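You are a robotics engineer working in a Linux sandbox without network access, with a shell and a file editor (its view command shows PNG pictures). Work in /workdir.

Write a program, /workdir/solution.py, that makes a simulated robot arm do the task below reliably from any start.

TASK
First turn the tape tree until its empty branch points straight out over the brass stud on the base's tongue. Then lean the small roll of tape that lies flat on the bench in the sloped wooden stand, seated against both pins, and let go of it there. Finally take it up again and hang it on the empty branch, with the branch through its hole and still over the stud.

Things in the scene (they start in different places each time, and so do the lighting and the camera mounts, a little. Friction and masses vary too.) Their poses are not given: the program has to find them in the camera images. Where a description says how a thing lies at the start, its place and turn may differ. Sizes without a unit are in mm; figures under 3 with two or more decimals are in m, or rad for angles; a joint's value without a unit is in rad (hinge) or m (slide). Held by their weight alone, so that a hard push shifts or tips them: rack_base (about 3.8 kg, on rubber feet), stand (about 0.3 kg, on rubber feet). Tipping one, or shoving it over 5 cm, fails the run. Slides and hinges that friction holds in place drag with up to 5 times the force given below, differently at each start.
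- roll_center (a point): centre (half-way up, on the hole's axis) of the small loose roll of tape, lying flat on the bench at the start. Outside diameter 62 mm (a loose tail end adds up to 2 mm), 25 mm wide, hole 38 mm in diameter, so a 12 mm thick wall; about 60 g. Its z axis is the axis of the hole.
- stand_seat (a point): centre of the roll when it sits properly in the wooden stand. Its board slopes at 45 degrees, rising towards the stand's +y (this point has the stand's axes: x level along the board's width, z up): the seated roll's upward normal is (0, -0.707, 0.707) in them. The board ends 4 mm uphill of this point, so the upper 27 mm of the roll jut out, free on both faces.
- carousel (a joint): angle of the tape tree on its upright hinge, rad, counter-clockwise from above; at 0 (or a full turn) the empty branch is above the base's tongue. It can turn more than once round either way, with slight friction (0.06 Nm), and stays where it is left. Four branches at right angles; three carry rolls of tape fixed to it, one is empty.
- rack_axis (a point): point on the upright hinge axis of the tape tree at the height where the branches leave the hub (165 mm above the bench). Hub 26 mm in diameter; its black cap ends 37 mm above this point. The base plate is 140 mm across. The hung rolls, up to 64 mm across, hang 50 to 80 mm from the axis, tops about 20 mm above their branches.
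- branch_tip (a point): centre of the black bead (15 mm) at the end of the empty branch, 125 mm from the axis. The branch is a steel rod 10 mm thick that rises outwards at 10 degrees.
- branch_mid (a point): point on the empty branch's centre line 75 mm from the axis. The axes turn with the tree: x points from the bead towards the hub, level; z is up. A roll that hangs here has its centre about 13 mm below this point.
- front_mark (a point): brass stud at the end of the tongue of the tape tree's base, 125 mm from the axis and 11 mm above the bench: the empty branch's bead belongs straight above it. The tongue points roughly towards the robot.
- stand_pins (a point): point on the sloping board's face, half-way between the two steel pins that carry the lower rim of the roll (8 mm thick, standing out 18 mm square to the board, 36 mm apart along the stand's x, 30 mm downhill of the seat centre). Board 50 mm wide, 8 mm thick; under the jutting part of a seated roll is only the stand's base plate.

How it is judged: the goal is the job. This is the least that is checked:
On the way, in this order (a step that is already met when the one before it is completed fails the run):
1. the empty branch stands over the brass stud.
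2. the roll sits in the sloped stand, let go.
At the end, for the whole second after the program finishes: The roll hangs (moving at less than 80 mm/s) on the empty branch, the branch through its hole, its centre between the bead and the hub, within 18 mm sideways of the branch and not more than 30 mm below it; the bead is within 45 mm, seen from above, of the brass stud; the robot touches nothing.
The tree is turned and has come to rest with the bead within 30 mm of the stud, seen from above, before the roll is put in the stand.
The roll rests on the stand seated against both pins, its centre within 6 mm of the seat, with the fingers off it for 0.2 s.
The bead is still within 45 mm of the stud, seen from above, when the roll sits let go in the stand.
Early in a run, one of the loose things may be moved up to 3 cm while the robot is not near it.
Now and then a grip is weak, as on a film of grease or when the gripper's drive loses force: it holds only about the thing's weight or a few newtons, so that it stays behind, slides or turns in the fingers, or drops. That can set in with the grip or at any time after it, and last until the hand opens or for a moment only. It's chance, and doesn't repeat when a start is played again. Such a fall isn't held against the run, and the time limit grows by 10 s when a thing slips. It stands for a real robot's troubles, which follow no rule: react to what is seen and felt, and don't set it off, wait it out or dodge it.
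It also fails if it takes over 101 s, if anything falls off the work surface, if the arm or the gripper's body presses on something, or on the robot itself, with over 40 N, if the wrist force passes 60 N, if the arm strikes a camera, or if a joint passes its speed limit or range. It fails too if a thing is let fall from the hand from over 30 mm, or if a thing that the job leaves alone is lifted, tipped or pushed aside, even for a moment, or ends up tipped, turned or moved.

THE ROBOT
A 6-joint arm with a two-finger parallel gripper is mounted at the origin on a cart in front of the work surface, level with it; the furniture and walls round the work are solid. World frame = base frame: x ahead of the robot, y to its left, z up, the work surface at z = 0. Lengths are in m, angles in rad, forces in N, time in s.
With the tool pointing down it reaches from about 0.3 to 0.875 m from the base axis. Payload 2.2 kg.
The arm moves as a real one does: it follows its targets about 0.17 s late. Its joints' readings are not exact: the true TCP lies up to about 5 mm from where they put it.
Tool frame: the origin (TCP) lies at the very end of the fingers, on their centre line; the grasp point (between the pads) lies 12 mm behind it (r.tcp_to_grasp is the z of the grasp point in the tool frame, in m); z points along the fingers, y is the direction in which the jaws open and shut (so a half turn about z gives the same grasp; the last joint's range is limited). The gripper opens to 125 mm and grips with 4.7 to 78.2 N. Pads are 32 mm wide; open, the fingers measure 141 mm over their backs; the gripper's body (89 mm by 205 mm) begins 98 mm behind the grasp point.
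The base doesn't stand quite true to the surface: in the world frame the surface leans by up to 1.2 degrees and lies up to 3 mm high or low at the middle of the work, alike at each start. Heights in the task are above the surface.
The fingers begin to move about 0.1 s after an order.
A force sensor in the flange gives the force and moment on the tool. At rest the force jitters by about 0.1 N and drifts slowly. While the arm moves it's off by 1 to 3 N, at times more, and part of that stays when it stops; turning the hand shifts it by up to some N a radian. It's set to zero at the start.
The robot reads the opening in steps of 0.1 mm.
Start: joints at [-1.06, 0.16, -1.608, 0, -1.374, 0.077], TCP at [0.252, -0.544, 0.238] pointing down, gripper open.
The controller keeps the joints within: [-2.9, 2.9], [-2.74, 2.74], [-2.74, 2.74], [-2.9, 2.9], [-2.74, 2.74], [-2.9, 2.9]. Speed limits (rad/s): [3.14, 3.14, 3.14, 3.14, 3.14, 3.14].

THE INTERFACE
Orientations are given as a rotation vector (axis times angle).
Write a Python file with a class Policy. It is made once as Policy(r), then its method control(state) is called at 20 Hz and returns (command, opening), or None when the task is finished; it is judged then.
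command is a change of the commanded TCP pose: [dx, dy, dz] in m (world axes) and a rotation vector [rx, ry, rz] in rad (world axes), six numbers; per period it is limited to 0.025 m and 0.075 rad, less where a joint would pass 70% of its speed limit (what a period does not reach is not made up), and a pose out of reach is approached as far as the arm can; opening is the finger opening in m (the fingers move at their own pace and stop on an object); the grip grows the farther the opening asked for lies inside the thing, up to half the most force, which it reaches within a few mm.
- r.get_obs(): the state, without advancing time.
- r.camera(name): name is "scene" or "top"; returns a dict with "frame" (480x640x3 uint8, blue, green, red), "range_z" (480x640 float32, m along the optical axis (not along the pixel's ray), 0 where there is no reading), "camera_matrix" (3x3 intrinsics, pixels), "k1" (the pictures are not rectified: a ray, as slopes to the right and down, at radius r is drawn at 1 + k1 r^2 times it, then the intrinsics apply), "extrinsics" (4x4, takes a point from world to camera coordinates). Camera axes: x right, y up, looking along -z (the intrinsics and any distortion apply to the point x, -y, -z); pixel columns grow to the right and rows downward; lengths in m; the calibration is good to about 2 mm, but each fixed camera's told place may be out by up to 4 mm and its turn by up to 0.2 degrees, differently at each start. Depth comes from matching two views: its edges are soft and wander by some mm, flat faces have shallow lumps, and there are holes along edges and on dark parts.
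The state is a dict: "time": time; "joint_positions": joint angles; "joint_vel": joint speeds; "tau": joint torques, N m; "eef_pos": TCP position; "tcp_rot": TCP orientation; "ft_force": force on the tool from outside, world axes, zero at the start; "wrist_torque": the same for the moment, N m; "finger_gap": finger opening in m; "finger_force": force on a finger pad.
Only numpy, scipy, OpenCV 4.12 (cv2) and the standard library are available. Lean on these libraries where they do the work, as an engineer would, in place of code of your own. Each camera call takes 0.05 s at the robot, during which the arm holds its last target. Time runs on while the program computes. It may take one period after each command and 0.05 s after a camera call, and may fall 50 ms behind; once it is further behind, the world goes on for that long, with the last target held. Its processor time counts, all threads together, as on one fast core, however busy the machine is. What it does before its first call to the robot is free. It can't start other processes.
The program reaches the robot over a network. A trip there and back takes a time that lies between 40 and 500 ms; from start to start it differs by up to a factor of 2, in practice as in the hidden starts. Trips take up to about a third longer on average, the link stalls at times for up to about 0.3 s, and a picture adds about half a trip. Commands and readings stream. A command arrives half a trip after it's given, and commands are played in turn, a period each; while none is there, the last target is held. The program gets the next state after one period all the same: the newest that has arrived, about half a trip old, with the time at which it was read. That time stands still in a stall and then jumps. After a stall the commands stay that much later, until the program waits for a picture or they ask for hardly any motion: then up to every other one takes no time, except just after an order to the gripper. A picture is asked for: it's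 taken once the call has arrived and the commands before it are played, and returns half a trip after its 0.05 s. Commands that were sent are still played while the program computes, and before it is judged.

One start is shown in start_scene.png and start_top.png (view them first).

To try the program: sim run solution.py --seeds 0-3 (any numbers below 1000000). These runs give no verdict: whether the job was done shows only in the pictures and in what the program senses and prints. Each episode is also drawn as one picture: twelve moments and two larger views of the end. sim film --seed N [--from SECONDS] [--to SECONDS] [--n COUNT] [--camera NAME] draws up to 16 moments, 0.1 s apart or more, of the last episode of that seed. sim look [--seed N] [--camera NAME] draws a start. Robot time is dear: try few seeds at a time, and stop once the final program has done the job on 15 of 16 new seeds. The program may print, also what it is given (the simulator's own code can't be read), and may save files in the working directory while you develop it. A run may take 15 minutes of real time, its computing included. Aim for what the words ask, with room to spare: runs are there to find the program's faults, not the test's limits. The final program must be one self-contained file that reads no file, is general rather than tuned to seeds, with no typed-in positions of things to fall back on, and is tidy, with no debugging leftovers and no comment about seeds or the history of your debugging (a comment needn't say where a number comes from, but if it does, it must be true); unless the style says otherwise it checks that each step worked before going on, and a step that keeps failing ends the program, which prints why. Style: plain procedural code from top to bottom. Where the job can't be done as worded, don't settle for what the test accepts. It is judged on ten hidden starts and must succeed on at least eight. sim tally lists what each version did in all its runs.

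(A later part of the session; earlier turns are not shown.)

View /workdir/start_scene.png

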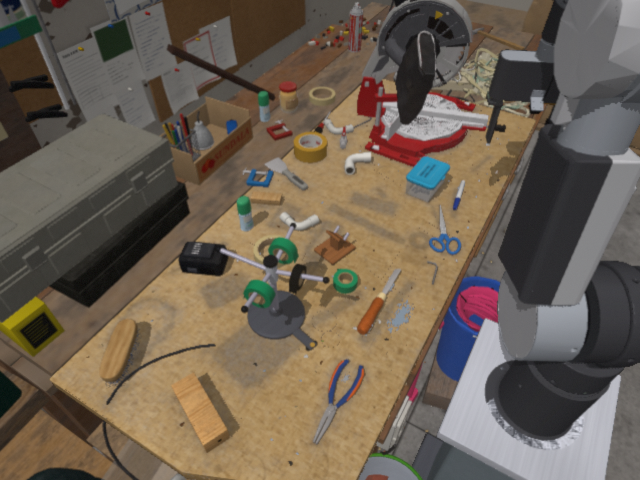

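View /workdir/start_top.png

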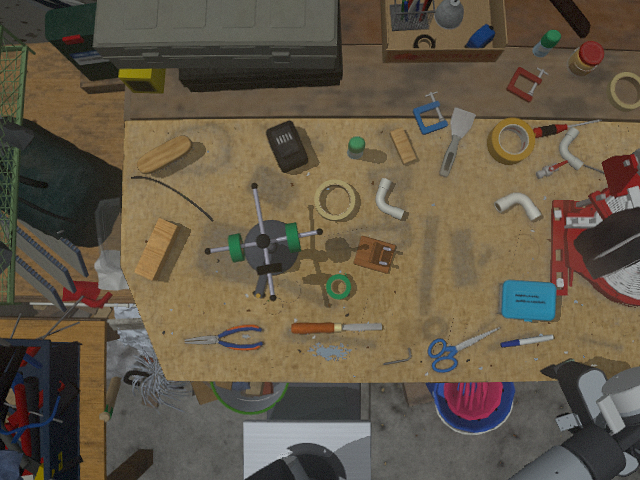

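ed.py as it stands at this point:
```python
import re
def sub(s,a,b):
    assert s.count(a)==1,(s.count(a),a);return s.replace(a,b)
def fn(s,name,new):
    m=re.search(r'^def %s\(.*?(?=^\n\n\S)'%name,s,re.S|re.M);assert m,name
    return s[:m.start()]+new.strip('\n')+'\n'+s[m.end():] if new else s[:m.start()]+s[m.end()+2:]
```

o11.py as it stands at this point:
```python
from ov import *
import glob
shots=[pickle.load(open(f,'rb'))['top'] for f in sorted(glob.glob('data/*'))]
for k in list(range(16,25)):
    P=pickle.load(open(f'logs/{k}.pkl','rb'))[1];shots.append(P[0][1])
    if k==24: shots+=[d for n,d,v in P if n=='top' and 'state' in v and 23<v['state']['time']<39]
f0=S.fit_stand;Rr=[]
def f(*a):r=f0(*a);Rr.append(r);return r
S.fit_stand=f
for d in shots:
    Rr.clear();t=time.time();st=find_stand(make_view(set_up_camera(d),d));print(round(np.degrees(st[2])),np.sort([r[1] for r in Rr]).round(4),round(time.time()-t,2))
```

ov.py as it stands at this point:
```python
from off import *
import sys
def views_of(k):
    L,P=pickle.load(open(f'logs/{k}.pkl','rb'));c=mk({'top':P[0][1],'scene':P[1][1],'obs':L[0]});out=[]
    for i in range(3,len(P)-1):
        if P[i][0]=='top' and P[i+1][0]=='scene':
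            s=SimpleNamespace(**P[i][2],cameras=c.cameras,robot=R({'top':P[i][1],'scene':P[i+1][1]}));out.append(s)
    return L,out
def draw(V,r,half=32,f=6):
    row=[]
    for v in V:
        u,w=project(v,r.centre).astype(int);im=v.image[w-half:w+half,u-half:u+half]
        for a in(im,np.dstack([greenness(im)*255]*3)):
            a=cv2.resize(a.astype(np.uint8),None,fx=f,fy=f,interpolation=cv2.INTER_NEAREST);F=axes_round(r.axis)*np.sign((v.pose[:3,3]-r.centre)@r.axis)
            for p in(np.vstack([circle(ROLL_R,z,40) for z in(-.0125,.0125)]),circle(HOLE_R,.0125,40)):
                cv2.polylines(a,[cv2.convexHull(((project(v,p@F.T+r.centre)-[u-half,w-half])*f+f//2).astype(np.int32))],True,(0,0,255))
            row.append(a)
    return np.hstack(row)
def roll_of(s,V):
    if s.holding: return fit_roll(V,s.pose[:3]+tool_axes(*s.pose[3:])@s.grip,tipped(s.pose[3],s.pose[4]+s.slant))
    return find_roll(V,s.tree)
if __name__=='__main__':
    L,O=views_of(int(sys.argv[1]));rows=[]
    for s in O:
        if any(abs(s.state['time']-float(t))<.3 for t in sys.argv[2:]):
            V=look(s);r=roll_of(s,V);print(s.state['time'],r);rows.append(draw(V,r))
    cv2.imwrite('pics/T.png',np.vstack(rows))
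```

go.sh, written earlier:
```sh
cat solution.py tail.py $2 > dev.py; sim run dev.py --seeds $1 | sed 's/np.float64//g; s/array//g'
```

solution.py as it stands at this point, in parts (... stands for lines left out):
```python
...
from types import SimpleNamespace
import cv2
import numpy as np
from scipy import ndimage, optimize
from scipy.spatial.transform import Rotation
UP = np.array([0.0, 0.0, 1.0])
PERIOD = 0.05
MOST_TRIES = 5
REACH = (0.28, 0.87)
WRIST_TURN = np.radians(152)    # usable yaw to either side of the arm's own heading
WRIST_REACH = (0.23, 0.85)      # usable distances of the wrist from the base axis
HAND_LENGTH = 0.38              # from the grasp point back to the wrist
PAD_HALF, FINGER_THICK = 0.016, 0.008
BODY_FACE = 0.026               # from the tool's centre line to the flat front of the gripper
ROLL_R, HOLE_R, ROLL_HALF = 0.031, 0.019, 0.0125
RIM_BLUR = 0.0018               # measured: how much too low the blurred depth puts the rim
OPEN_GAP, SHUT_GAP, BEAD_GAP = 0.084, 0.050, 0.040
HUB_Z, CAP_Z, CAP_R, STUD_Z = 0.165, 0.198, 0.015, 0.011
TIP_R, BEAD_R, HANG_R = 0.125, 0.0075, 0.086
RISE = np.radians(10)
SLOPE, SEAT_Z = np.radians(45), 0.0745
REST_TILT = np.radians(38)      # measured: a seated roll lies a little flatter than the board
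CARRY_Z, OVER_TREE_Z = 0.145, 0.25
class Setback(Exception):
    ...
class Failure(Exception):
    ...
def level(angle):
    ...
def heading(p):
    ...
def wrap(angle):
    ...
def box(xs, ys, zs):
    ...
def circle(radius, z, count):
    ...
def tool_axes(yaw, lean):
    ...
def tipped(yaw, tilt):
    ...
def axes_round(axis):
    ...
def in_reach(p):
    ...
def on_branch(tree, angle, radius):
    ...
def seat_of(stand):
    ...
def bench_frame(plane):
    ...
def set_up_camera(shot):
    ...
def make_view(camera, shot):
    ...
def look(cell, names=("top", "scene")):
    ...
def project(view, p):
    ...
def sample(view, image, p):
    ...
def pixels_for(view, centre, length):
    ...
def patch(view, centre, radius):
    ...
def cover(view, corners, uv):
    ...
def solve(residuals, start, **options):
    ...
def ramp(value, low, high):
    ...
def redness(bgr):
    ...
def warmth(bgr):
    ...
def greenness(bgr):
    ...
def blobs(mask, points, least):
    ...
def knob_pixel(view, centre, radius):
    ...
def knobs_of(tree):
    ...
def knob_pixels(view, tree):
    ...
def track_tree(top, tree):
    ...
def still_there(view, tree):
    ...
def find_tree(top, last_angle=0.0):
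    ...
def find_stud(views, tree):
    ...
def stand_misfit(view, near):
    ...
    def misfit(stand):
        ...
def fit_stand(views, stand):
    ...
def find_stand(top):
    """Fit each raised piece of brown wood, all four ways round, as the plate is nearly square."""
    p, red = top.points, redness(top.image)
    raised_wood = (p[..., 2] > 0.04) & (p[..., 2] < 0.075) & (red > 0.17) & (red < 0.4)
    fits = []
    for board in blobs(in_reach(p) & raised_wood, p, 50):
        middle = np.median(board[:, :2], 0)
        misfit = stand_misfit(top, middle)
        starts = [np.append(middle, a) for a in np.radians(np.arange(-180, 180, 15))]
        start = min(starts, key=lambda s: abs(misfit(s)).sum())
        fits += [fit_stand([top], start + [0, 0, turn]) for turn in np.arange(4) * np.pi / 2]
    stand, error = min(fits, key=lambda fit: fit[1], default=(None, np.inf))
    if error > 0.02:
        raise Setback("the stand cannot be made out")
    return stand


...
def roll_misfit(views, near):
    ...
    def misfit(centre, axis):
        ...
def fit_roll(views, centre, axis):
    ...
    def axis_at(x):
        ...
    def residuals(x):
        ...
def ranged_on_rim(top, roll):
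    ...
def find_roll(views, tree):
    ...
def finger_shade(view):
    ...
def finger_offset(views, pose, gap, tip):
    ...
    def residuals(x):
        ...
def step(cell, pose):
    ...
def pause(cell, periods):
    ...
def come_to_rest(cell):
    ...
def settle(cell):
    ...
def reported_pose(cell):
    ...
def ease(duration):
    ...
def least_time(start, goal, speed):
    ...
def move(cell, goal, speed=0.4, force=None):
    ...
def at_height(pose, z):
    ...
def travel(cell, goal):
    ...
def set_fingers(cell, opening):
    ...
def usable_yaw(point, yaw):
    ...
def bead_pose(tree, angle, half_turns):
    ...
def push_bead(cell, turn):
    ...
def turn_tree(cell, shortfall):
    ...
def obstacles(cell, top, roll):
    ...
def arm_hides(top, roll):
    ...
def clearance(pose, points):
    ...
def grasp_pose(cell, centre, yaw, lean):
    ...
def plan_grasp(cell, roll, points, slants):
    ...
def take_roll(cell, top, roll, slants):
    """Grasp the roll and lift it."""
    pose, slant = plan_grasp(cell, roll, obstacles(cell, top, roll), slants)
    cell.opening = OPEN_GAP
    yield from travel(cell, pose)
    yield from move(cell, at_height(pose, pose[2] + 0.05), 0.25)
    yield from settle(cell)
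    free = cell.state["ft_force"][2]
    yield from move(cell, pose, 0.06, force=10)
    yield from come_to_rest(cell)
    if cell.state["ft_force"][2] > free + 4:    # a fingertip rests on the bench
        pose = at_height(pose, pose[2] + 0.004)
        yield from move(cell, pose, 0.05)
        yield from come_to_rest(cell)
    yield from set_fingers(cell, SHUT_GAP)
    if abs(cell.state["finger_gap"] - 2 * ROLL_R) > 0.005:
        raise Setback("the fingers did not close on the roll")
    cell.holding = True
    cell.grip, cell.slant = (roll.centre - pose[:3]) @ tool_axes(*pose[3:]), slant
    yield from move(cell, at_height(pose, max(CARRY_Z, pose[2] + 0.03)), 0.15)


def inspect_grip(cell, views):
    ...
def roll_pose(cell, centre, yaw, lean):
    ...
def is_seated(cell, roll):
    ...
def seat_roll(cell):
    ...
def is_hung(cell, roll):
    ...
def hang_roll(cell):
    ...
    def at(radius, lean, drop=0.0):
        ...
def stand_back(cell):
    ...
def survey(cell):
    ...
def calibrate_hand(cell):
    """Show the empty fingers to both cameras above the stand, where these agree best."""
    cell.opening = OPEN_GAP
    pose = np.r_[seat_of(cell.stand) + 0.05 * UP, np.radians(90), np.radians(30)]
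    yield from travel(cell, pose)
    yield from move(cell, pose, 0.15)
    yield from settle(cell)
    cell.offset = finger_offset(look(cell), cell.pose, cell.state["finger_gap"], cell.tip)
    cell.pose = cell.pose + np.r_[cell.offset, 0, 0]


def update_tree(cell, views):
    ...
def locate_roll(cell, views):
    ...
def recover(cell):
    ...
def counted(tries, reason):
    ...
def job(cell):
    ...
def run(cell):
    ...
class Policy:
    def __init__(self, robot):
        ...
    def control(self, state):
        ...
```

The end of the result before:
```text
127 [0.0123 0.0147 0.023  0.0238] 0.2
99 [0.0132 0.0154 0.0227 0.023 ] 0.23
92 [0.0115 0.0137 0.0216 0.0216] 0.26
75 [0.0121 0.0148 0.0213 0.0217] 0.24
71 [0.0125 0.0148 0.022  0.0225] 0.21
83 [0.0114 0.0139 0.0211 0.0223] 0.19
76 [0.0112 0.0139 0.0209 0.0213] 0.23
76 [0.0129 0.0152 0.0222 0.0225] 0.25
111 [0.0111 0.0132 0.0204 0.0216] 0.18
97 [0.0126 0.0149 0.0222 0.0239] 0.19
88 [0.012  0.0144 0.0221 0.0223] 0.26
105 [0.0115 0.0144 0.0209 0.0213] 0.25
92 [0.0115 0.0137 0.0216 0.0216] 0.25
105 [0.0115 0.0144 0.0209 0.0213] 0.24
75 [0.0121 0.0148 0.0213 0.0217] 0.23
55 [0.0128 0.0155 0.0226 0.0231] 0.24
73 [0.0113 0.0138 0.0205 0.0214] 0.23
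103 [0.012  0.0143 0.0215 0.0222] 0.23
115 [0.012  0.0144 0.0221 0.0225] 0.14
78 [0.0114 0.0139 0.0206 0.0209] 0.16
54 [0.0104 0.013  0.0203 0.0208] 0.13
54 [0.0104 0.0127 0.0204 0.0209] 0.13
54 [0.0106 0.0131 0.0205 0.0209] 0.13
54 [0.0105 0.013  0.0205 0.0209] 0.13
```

```bash
cd /workdir; cat > e15.py <<'E'
from ed import *
s=open('solution.py').read()
s=sub(s,'''        fits += [fit_stand([top], start + [0, 0, turn]) for turn in np.arange(4) * np.pi / 2]
''','''        for turn in np.arange(4) * np.pi / 2:
            stand, error = fit_stand([top], start + [0, 0, turn])
            pins = box([-0.03], [-0.018, 0.018], [0.0035]) @ tool_axes(stand[2], SLOPE).T
            if sample(top, red, seat_of(stand) + pins).max() < 0.12:    # both pins are steel grey
                fits.append((stand, error))
''')
open('solution.py','w').write(s)
E
python3 e15.py; awk 'length>100{print FNR": "length}' solution.py; cat >> o11.py <<'E'
    v=make_view(set_up_camera(d),d);print('     ',[sample(v,redness(v.image),seat_of(r[0])+box([-.03],[-.018,.018],[.0035])@tool_axes(r[0][2],SLOPE).T).max().round(2).item() for r in sorted(Rr,key=lambda r:r[1])])
E
OMP_NUM_THREADS=1 python3 o11.py | paste - - | cut -c1-100; bash go.sh 101 | grep -v 'track_tree\|set_fi'| cut -c1-200
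```

```text
127 [0.0123 0.0147 0.023  0.0238] 0.22	      [-0.009999999776482582, 0.2199999988079071, 0.219999998
99 [0.0132 0.0154 0.0227 0.023 ] 0.27	      [-0.0, 0.25999999046325684, 0.23999999463558197, 0.28000
92 [0.0115 0.0137 0.0216 0.0216] 0.28	      [-0.019999999552965164, 0.2199999988079071, 0.2399999946
75 [0.0121 0.0148 0.0213 0.0217] 0.23	      [0.0, 0.2199999988079071, 0.20999999344348907, 0.2099999
71 [0.0125 0.0148 0.022  0.0225] 0.22	      [0.009999999776482582, 0.20999999344348907, 0.2000000029
83 [0.0114 0.0139 0.0211 0.0223] 0.2	      [0.009999999776482582, 0.20999999344348907, 0.21999999880
76 [0.0112 0.0139 0.0209 0.0213] 0.23	      [0.0, 0.20999999344348907, 0.2199999988079071, 0.2199999
76 [0.0129 0.0152 0.0222 0.0225] 0.27	      [0.029999999329447746, 0.25, 0.23999999463558197, 0.2300
111 [0.0111 0.0132 0.0204 0.0216] 0.2	      [0.019999999552965164, 0.1899999976158142, 0.18000000715
97 [0.0126 0.0149 0.0222 0.0239] 0.21	      [0.0, 0.23000000417232513, 0.23000000417232513, 0.230000
88 [0.012  0.0144 0.0221 0.0223] 0.16	      [0.019999999552965164, 0.25999999046325684, 0.2300000041
105 [0.0115 0.0144 0.0209 0.0213] 0.16	      [0.0, 0.23000000417232513, 0.2199999988079071, 0.219999
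92 [0.0115 0.0137 0.0216 0.0216] 0.16	      [-0.019999999552965164, 0.2199999988079071, 0.2399999946
105 [0.0115 0.0144 0.0209 0.0213] 0.15	      [0.0, 0.23000000417232513, 0.2199999988079071, 0.219999
75 [0.0121 0.0148 0.0213 0.0217] 0.15	      [0.0, 0.2199999988079071, 0.20999999344348907, 0.2099999
55 [0.0128 0.0155 0.0226 0.0231] 0.15	      [-0.029999999329447746, 0.23000000417232513, 0.219999998
73 [0.0113 0.0138 0.0205 0.0214] 0.14	      [-0.029999999329447746, 0.1899999976158142, 0.2099999934
103 [0.012  0.0143 0.0215 0.0222] 0.14	      [0.009999999776482582, 0.23000000417232513, 0.219999998
115 [0.012  0.0144 0.0221 0.0225] 0.14	      [-0.029999999329447746, 0.23999999463558197, 0.23000000
78 [0.0114 0.0139 0.0206 0.0209] 0.16	      [0.009999999776482582, 0.20000000298023224, 0.2000000029
54 [0.0104 0.013  0.0203 0.0208] 0.13	      [-0.019999999552965164, 0.2199999988079071, 0.2300000041
54 [0.0104 0.0127 0.0204 0.0209] 0.14	      [-0.009999999776482582, 0.23999999463558197, 0.209999993
54 [0.0106 0.0131 0.0205 0.0209] 0.12	      [-0.009999999776482582, 0.2199999988079071, 0.2300000041
54 [0.0105 0.013  0.0205 0.0209] 0.12	      [-0.019999999552965164, 0.23000000417232513, 0.219999998
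seed 101: ran (60.4 s, 0.78 s of it while the program computed)
  peaks (forces smoothed over 0.04 s; joint_speed as a share of its limit): {'wrist_N': 2.81, 'joint_speed': 0.63}
  printed:
      4.6   miss 4.3
      5.0 calibrate_hand [ 4.3  0.  -3.9]
     14.7   guarded 10 peak [ 7.3  2.6 -1.9]
     22.6   guarded 10 peak [ 1.7 -0.9 -2.2]
     24.2 locate_roll (([543.9,  -3.2,  12.5]), ([  0.,   0., 100.]), (0.065), 'stand', ([ 436.9, -374.5,   54.2]), 'vs seat', ([ 213.4, -130.1,  301.1]), 'vs branch', ([-21.5, -93.7, 167.7]))
     27.1 locate_roll (([543.9,  -3.2,  12.5]), ([  0.,   0., 100.]), (0.053), 'stand', ([ 436.9, -374.5,   54.2]), 'vs seat', ([ 213.4, -130. ,  301.1]), 'vs branch', ([-21.5, -93.7, 167.7]))
     27.1 plan_grasp (([ 543.9,   -3.2,   27.4, -135. ,  -45. ]), 'room', 17)
     32.5   guarded 10 peak [ 0.4 -0.2  1.2]
     39.5 inspect_grip (([11.7,  1.1,  8.9]), (45.0))
     42.2   guarded 10 peak [-1.  -2.   0.9]
     44.2 locate_roll (([ 437.6, -373.9,   75.3]), ([-36., -49.,  79.]), (0.043), 'stand', ([ 436.7, -374.7,   54.3]), 'vs seat', ([1.4, 0.2, 0.2]), 'vs branch', ([ 100. , -458.3,  104.8]))
    The roll sits in the stand, 1.4 mm off the seat.
     44.2 plan_grasp (([ 436.2, -375.9,   69.9,   54.3,  -24. ]), 'room', 35)
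     48.0   guarded 10 peak [ 0.2 -0.1 -1.6]
     52.3 inspect_grip (([-1.3, -4.5, -6. ]), (62.0))
     55.9   guarded 6 peak [-0.4 -1.2 -0.4]
     58.7 locate_roll (([524.3,  87.4, 164.4]), ([ 99.,   5., -16.]), (0.051), 'stand', ([ 436.7, -374.7,   54.3]), 'vs seat', ([ 365.1, -198.2,  238. ]), 'vs branch', ([-4.2, -0.9, 15.8]))
    Done: the roll hangs, with the bead 2.6 mm off the stud.
    log 25 qmax [1.07, 0.59, 2.39, 1.15, 1.77, 2.69]
seed 101 drawn, picture: /workdir/pics/film_44_101.png
1 run
```

```bash
cd /workdir; cat > e16.py <<'E'
from ed import *
s=open('solution.py').read()
s=fn(s,'clearance','''
def way_out(pose, z):
    """The pose at height z on the way to a grasp: along the fingers at the bench, else upright."""
    back = tipped(*pose[3:]) if pose[2] < 0.05 else UP
    return np.r_[pose[:3] + (z - pose[2]) / back[2] * back, pose[3:]]


def clearance(pose, points):
    """The least distance from points to the open hand, or to the lifted roll, on the way to pose."""
    entry = way_out(pose, CARRY_Z)[:3]
    path = np.vstack([np.linspace(pose[:3], entry, 7), entry + [[0, 0, 0.035], [0, 0, 0.07]]])
    p = (points - path[:, None]) @ tool_axes(*pose[3:])
    p[..., 1] = abs(p[..., 1])
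    finger = [-PAD_HALF, OPEN_GAP / 2, -0.1], [PAD_HALF, OPEN_GAP / 2 + FINGER_THICK, 0.012]
    body = [-0.063, -0.103, -0.3], [0.04, 0.103, -0.09]
    hand = min(np.maximum(low - p, p - high).max(-1).min() for low, high in (finger, body))
    return min(hand, np.linalg.norm(p[:, points[:, 2] > 0.14], axis=-1).min() - 0.045)
''')
s=sub(s,'''    yield from travel(cell, pose)
    yield from move(cell, at_height(pose, pose[2] + 0.05), 0.25)
''','''    entry = way_out(pose, max(CARRY_Z, pose[2] + 0.05))
    yield from travel(cell, entry)
    if cell.pose[2] > entry[2]:
        yield from move(cell, entry, 0.3)
    yield from move(cell, way_out(pose, pose[2] + 0.04), 0.25)
''')
s=sub(s,"move(cell, at_height(pose, max(CARRY_Z, pose[2] + 0.03)), 0.15)","move(cell, entry, 0.15)")
open('solution.py','w').write(s)
E
python3 e16.py; awk 'length>100{print FNR": "length}' solution.py; cat > o12.py <<'E'
from ov import *
top=SimpleNamespace(points=np.zeros((20,20,3),np.float32))
for tx,ty,st in[(.6,.09,180),(.55,.1,200),(.62,.12,165)]:
  c=SimpleNamespace(tree=np.array([tx,ty,np.radians(st)]),stand=np.array([.5,-.3,1.5]),tip=.0115)
  for r in(.105,.12,.14,.17):
    out=[]
    for a in range(165,331,15):
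        roll=SimpleNamespace(centre=np.append(c.tree[:2],.0125)+r*level(np.radians(a)),axis=UP);pts=obstacles(c,top,roll)
        try:p,sl=plan_grasp(c,roll,pts,[10,0,20,30,45,60]);out.append('%2d/%2d'%(round(np.degrees(sl)),min(99,clearance(p,pts)*1e3)))
        except Setback:out.append('  -  ')
    print(tx,r,*out)
E
OMP_NUM_THREADS=1 python3 o12.py
```

```text
697: 101
0.6 0.105 30/19 45/28 45/26 30/28 30/31 30/28 30/19 45/28 30/19 30/28 30/31 30/28
0.6 0.12 30/18 30/14 45/26 20/16 20/20 20/16 30/15 30/14 30/18 20/16 20/20 20/16
0.6 0.14 20/21 30/22 20/21 20/24 10/12 10/14 20/14 30/21 20/21 20/24 10/12 20/19
0.6 0.17 10/17 20/20 10/17 10/13 10/17  0/15 10/15 20/20 10/18 10/27 10/15 10/21
0.55 0.105 30/21 30/24 45/27 45/31 45/15 30/15 30/18 30/15 45/29 45/48 30/16 30/15
0.55 0.12 20/13 20/13 30/21 45/18 45/16 30/28 30/31 20/14 30/17 30/19 30/15 30/28
0.55 0.14 10/12 20/29 30/15 20/16 20/29 20/20 10/12 20/20 30/16 20/16 20/29 20/20
0.55 0.17 10/23 10/27 20/15 10/12  0/15  0/15 10/15  0/15 20/21 10/12 10/15 10/19
0.62 0.105 45/28 45/26 45/18 30/24 30/25 30/18 45/28 30/19 30/28 30/31 30/28 30/19
0.62 0.12 30/14 45/26 45/17 45/15 20/14 30/15 30/14 30/18 20/16 20/20 20/16 30/30
0.62 0.14 30/22 30/16 10/11 20/14 20/19 20/14 30/21 20/21 20/24 10/12 20/19 20/14
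0.62 0.17 20/20 10/17 10/13 10/17  0/15 10/15 20/20 10/18 10/27 10/15 10/21 10/15
```

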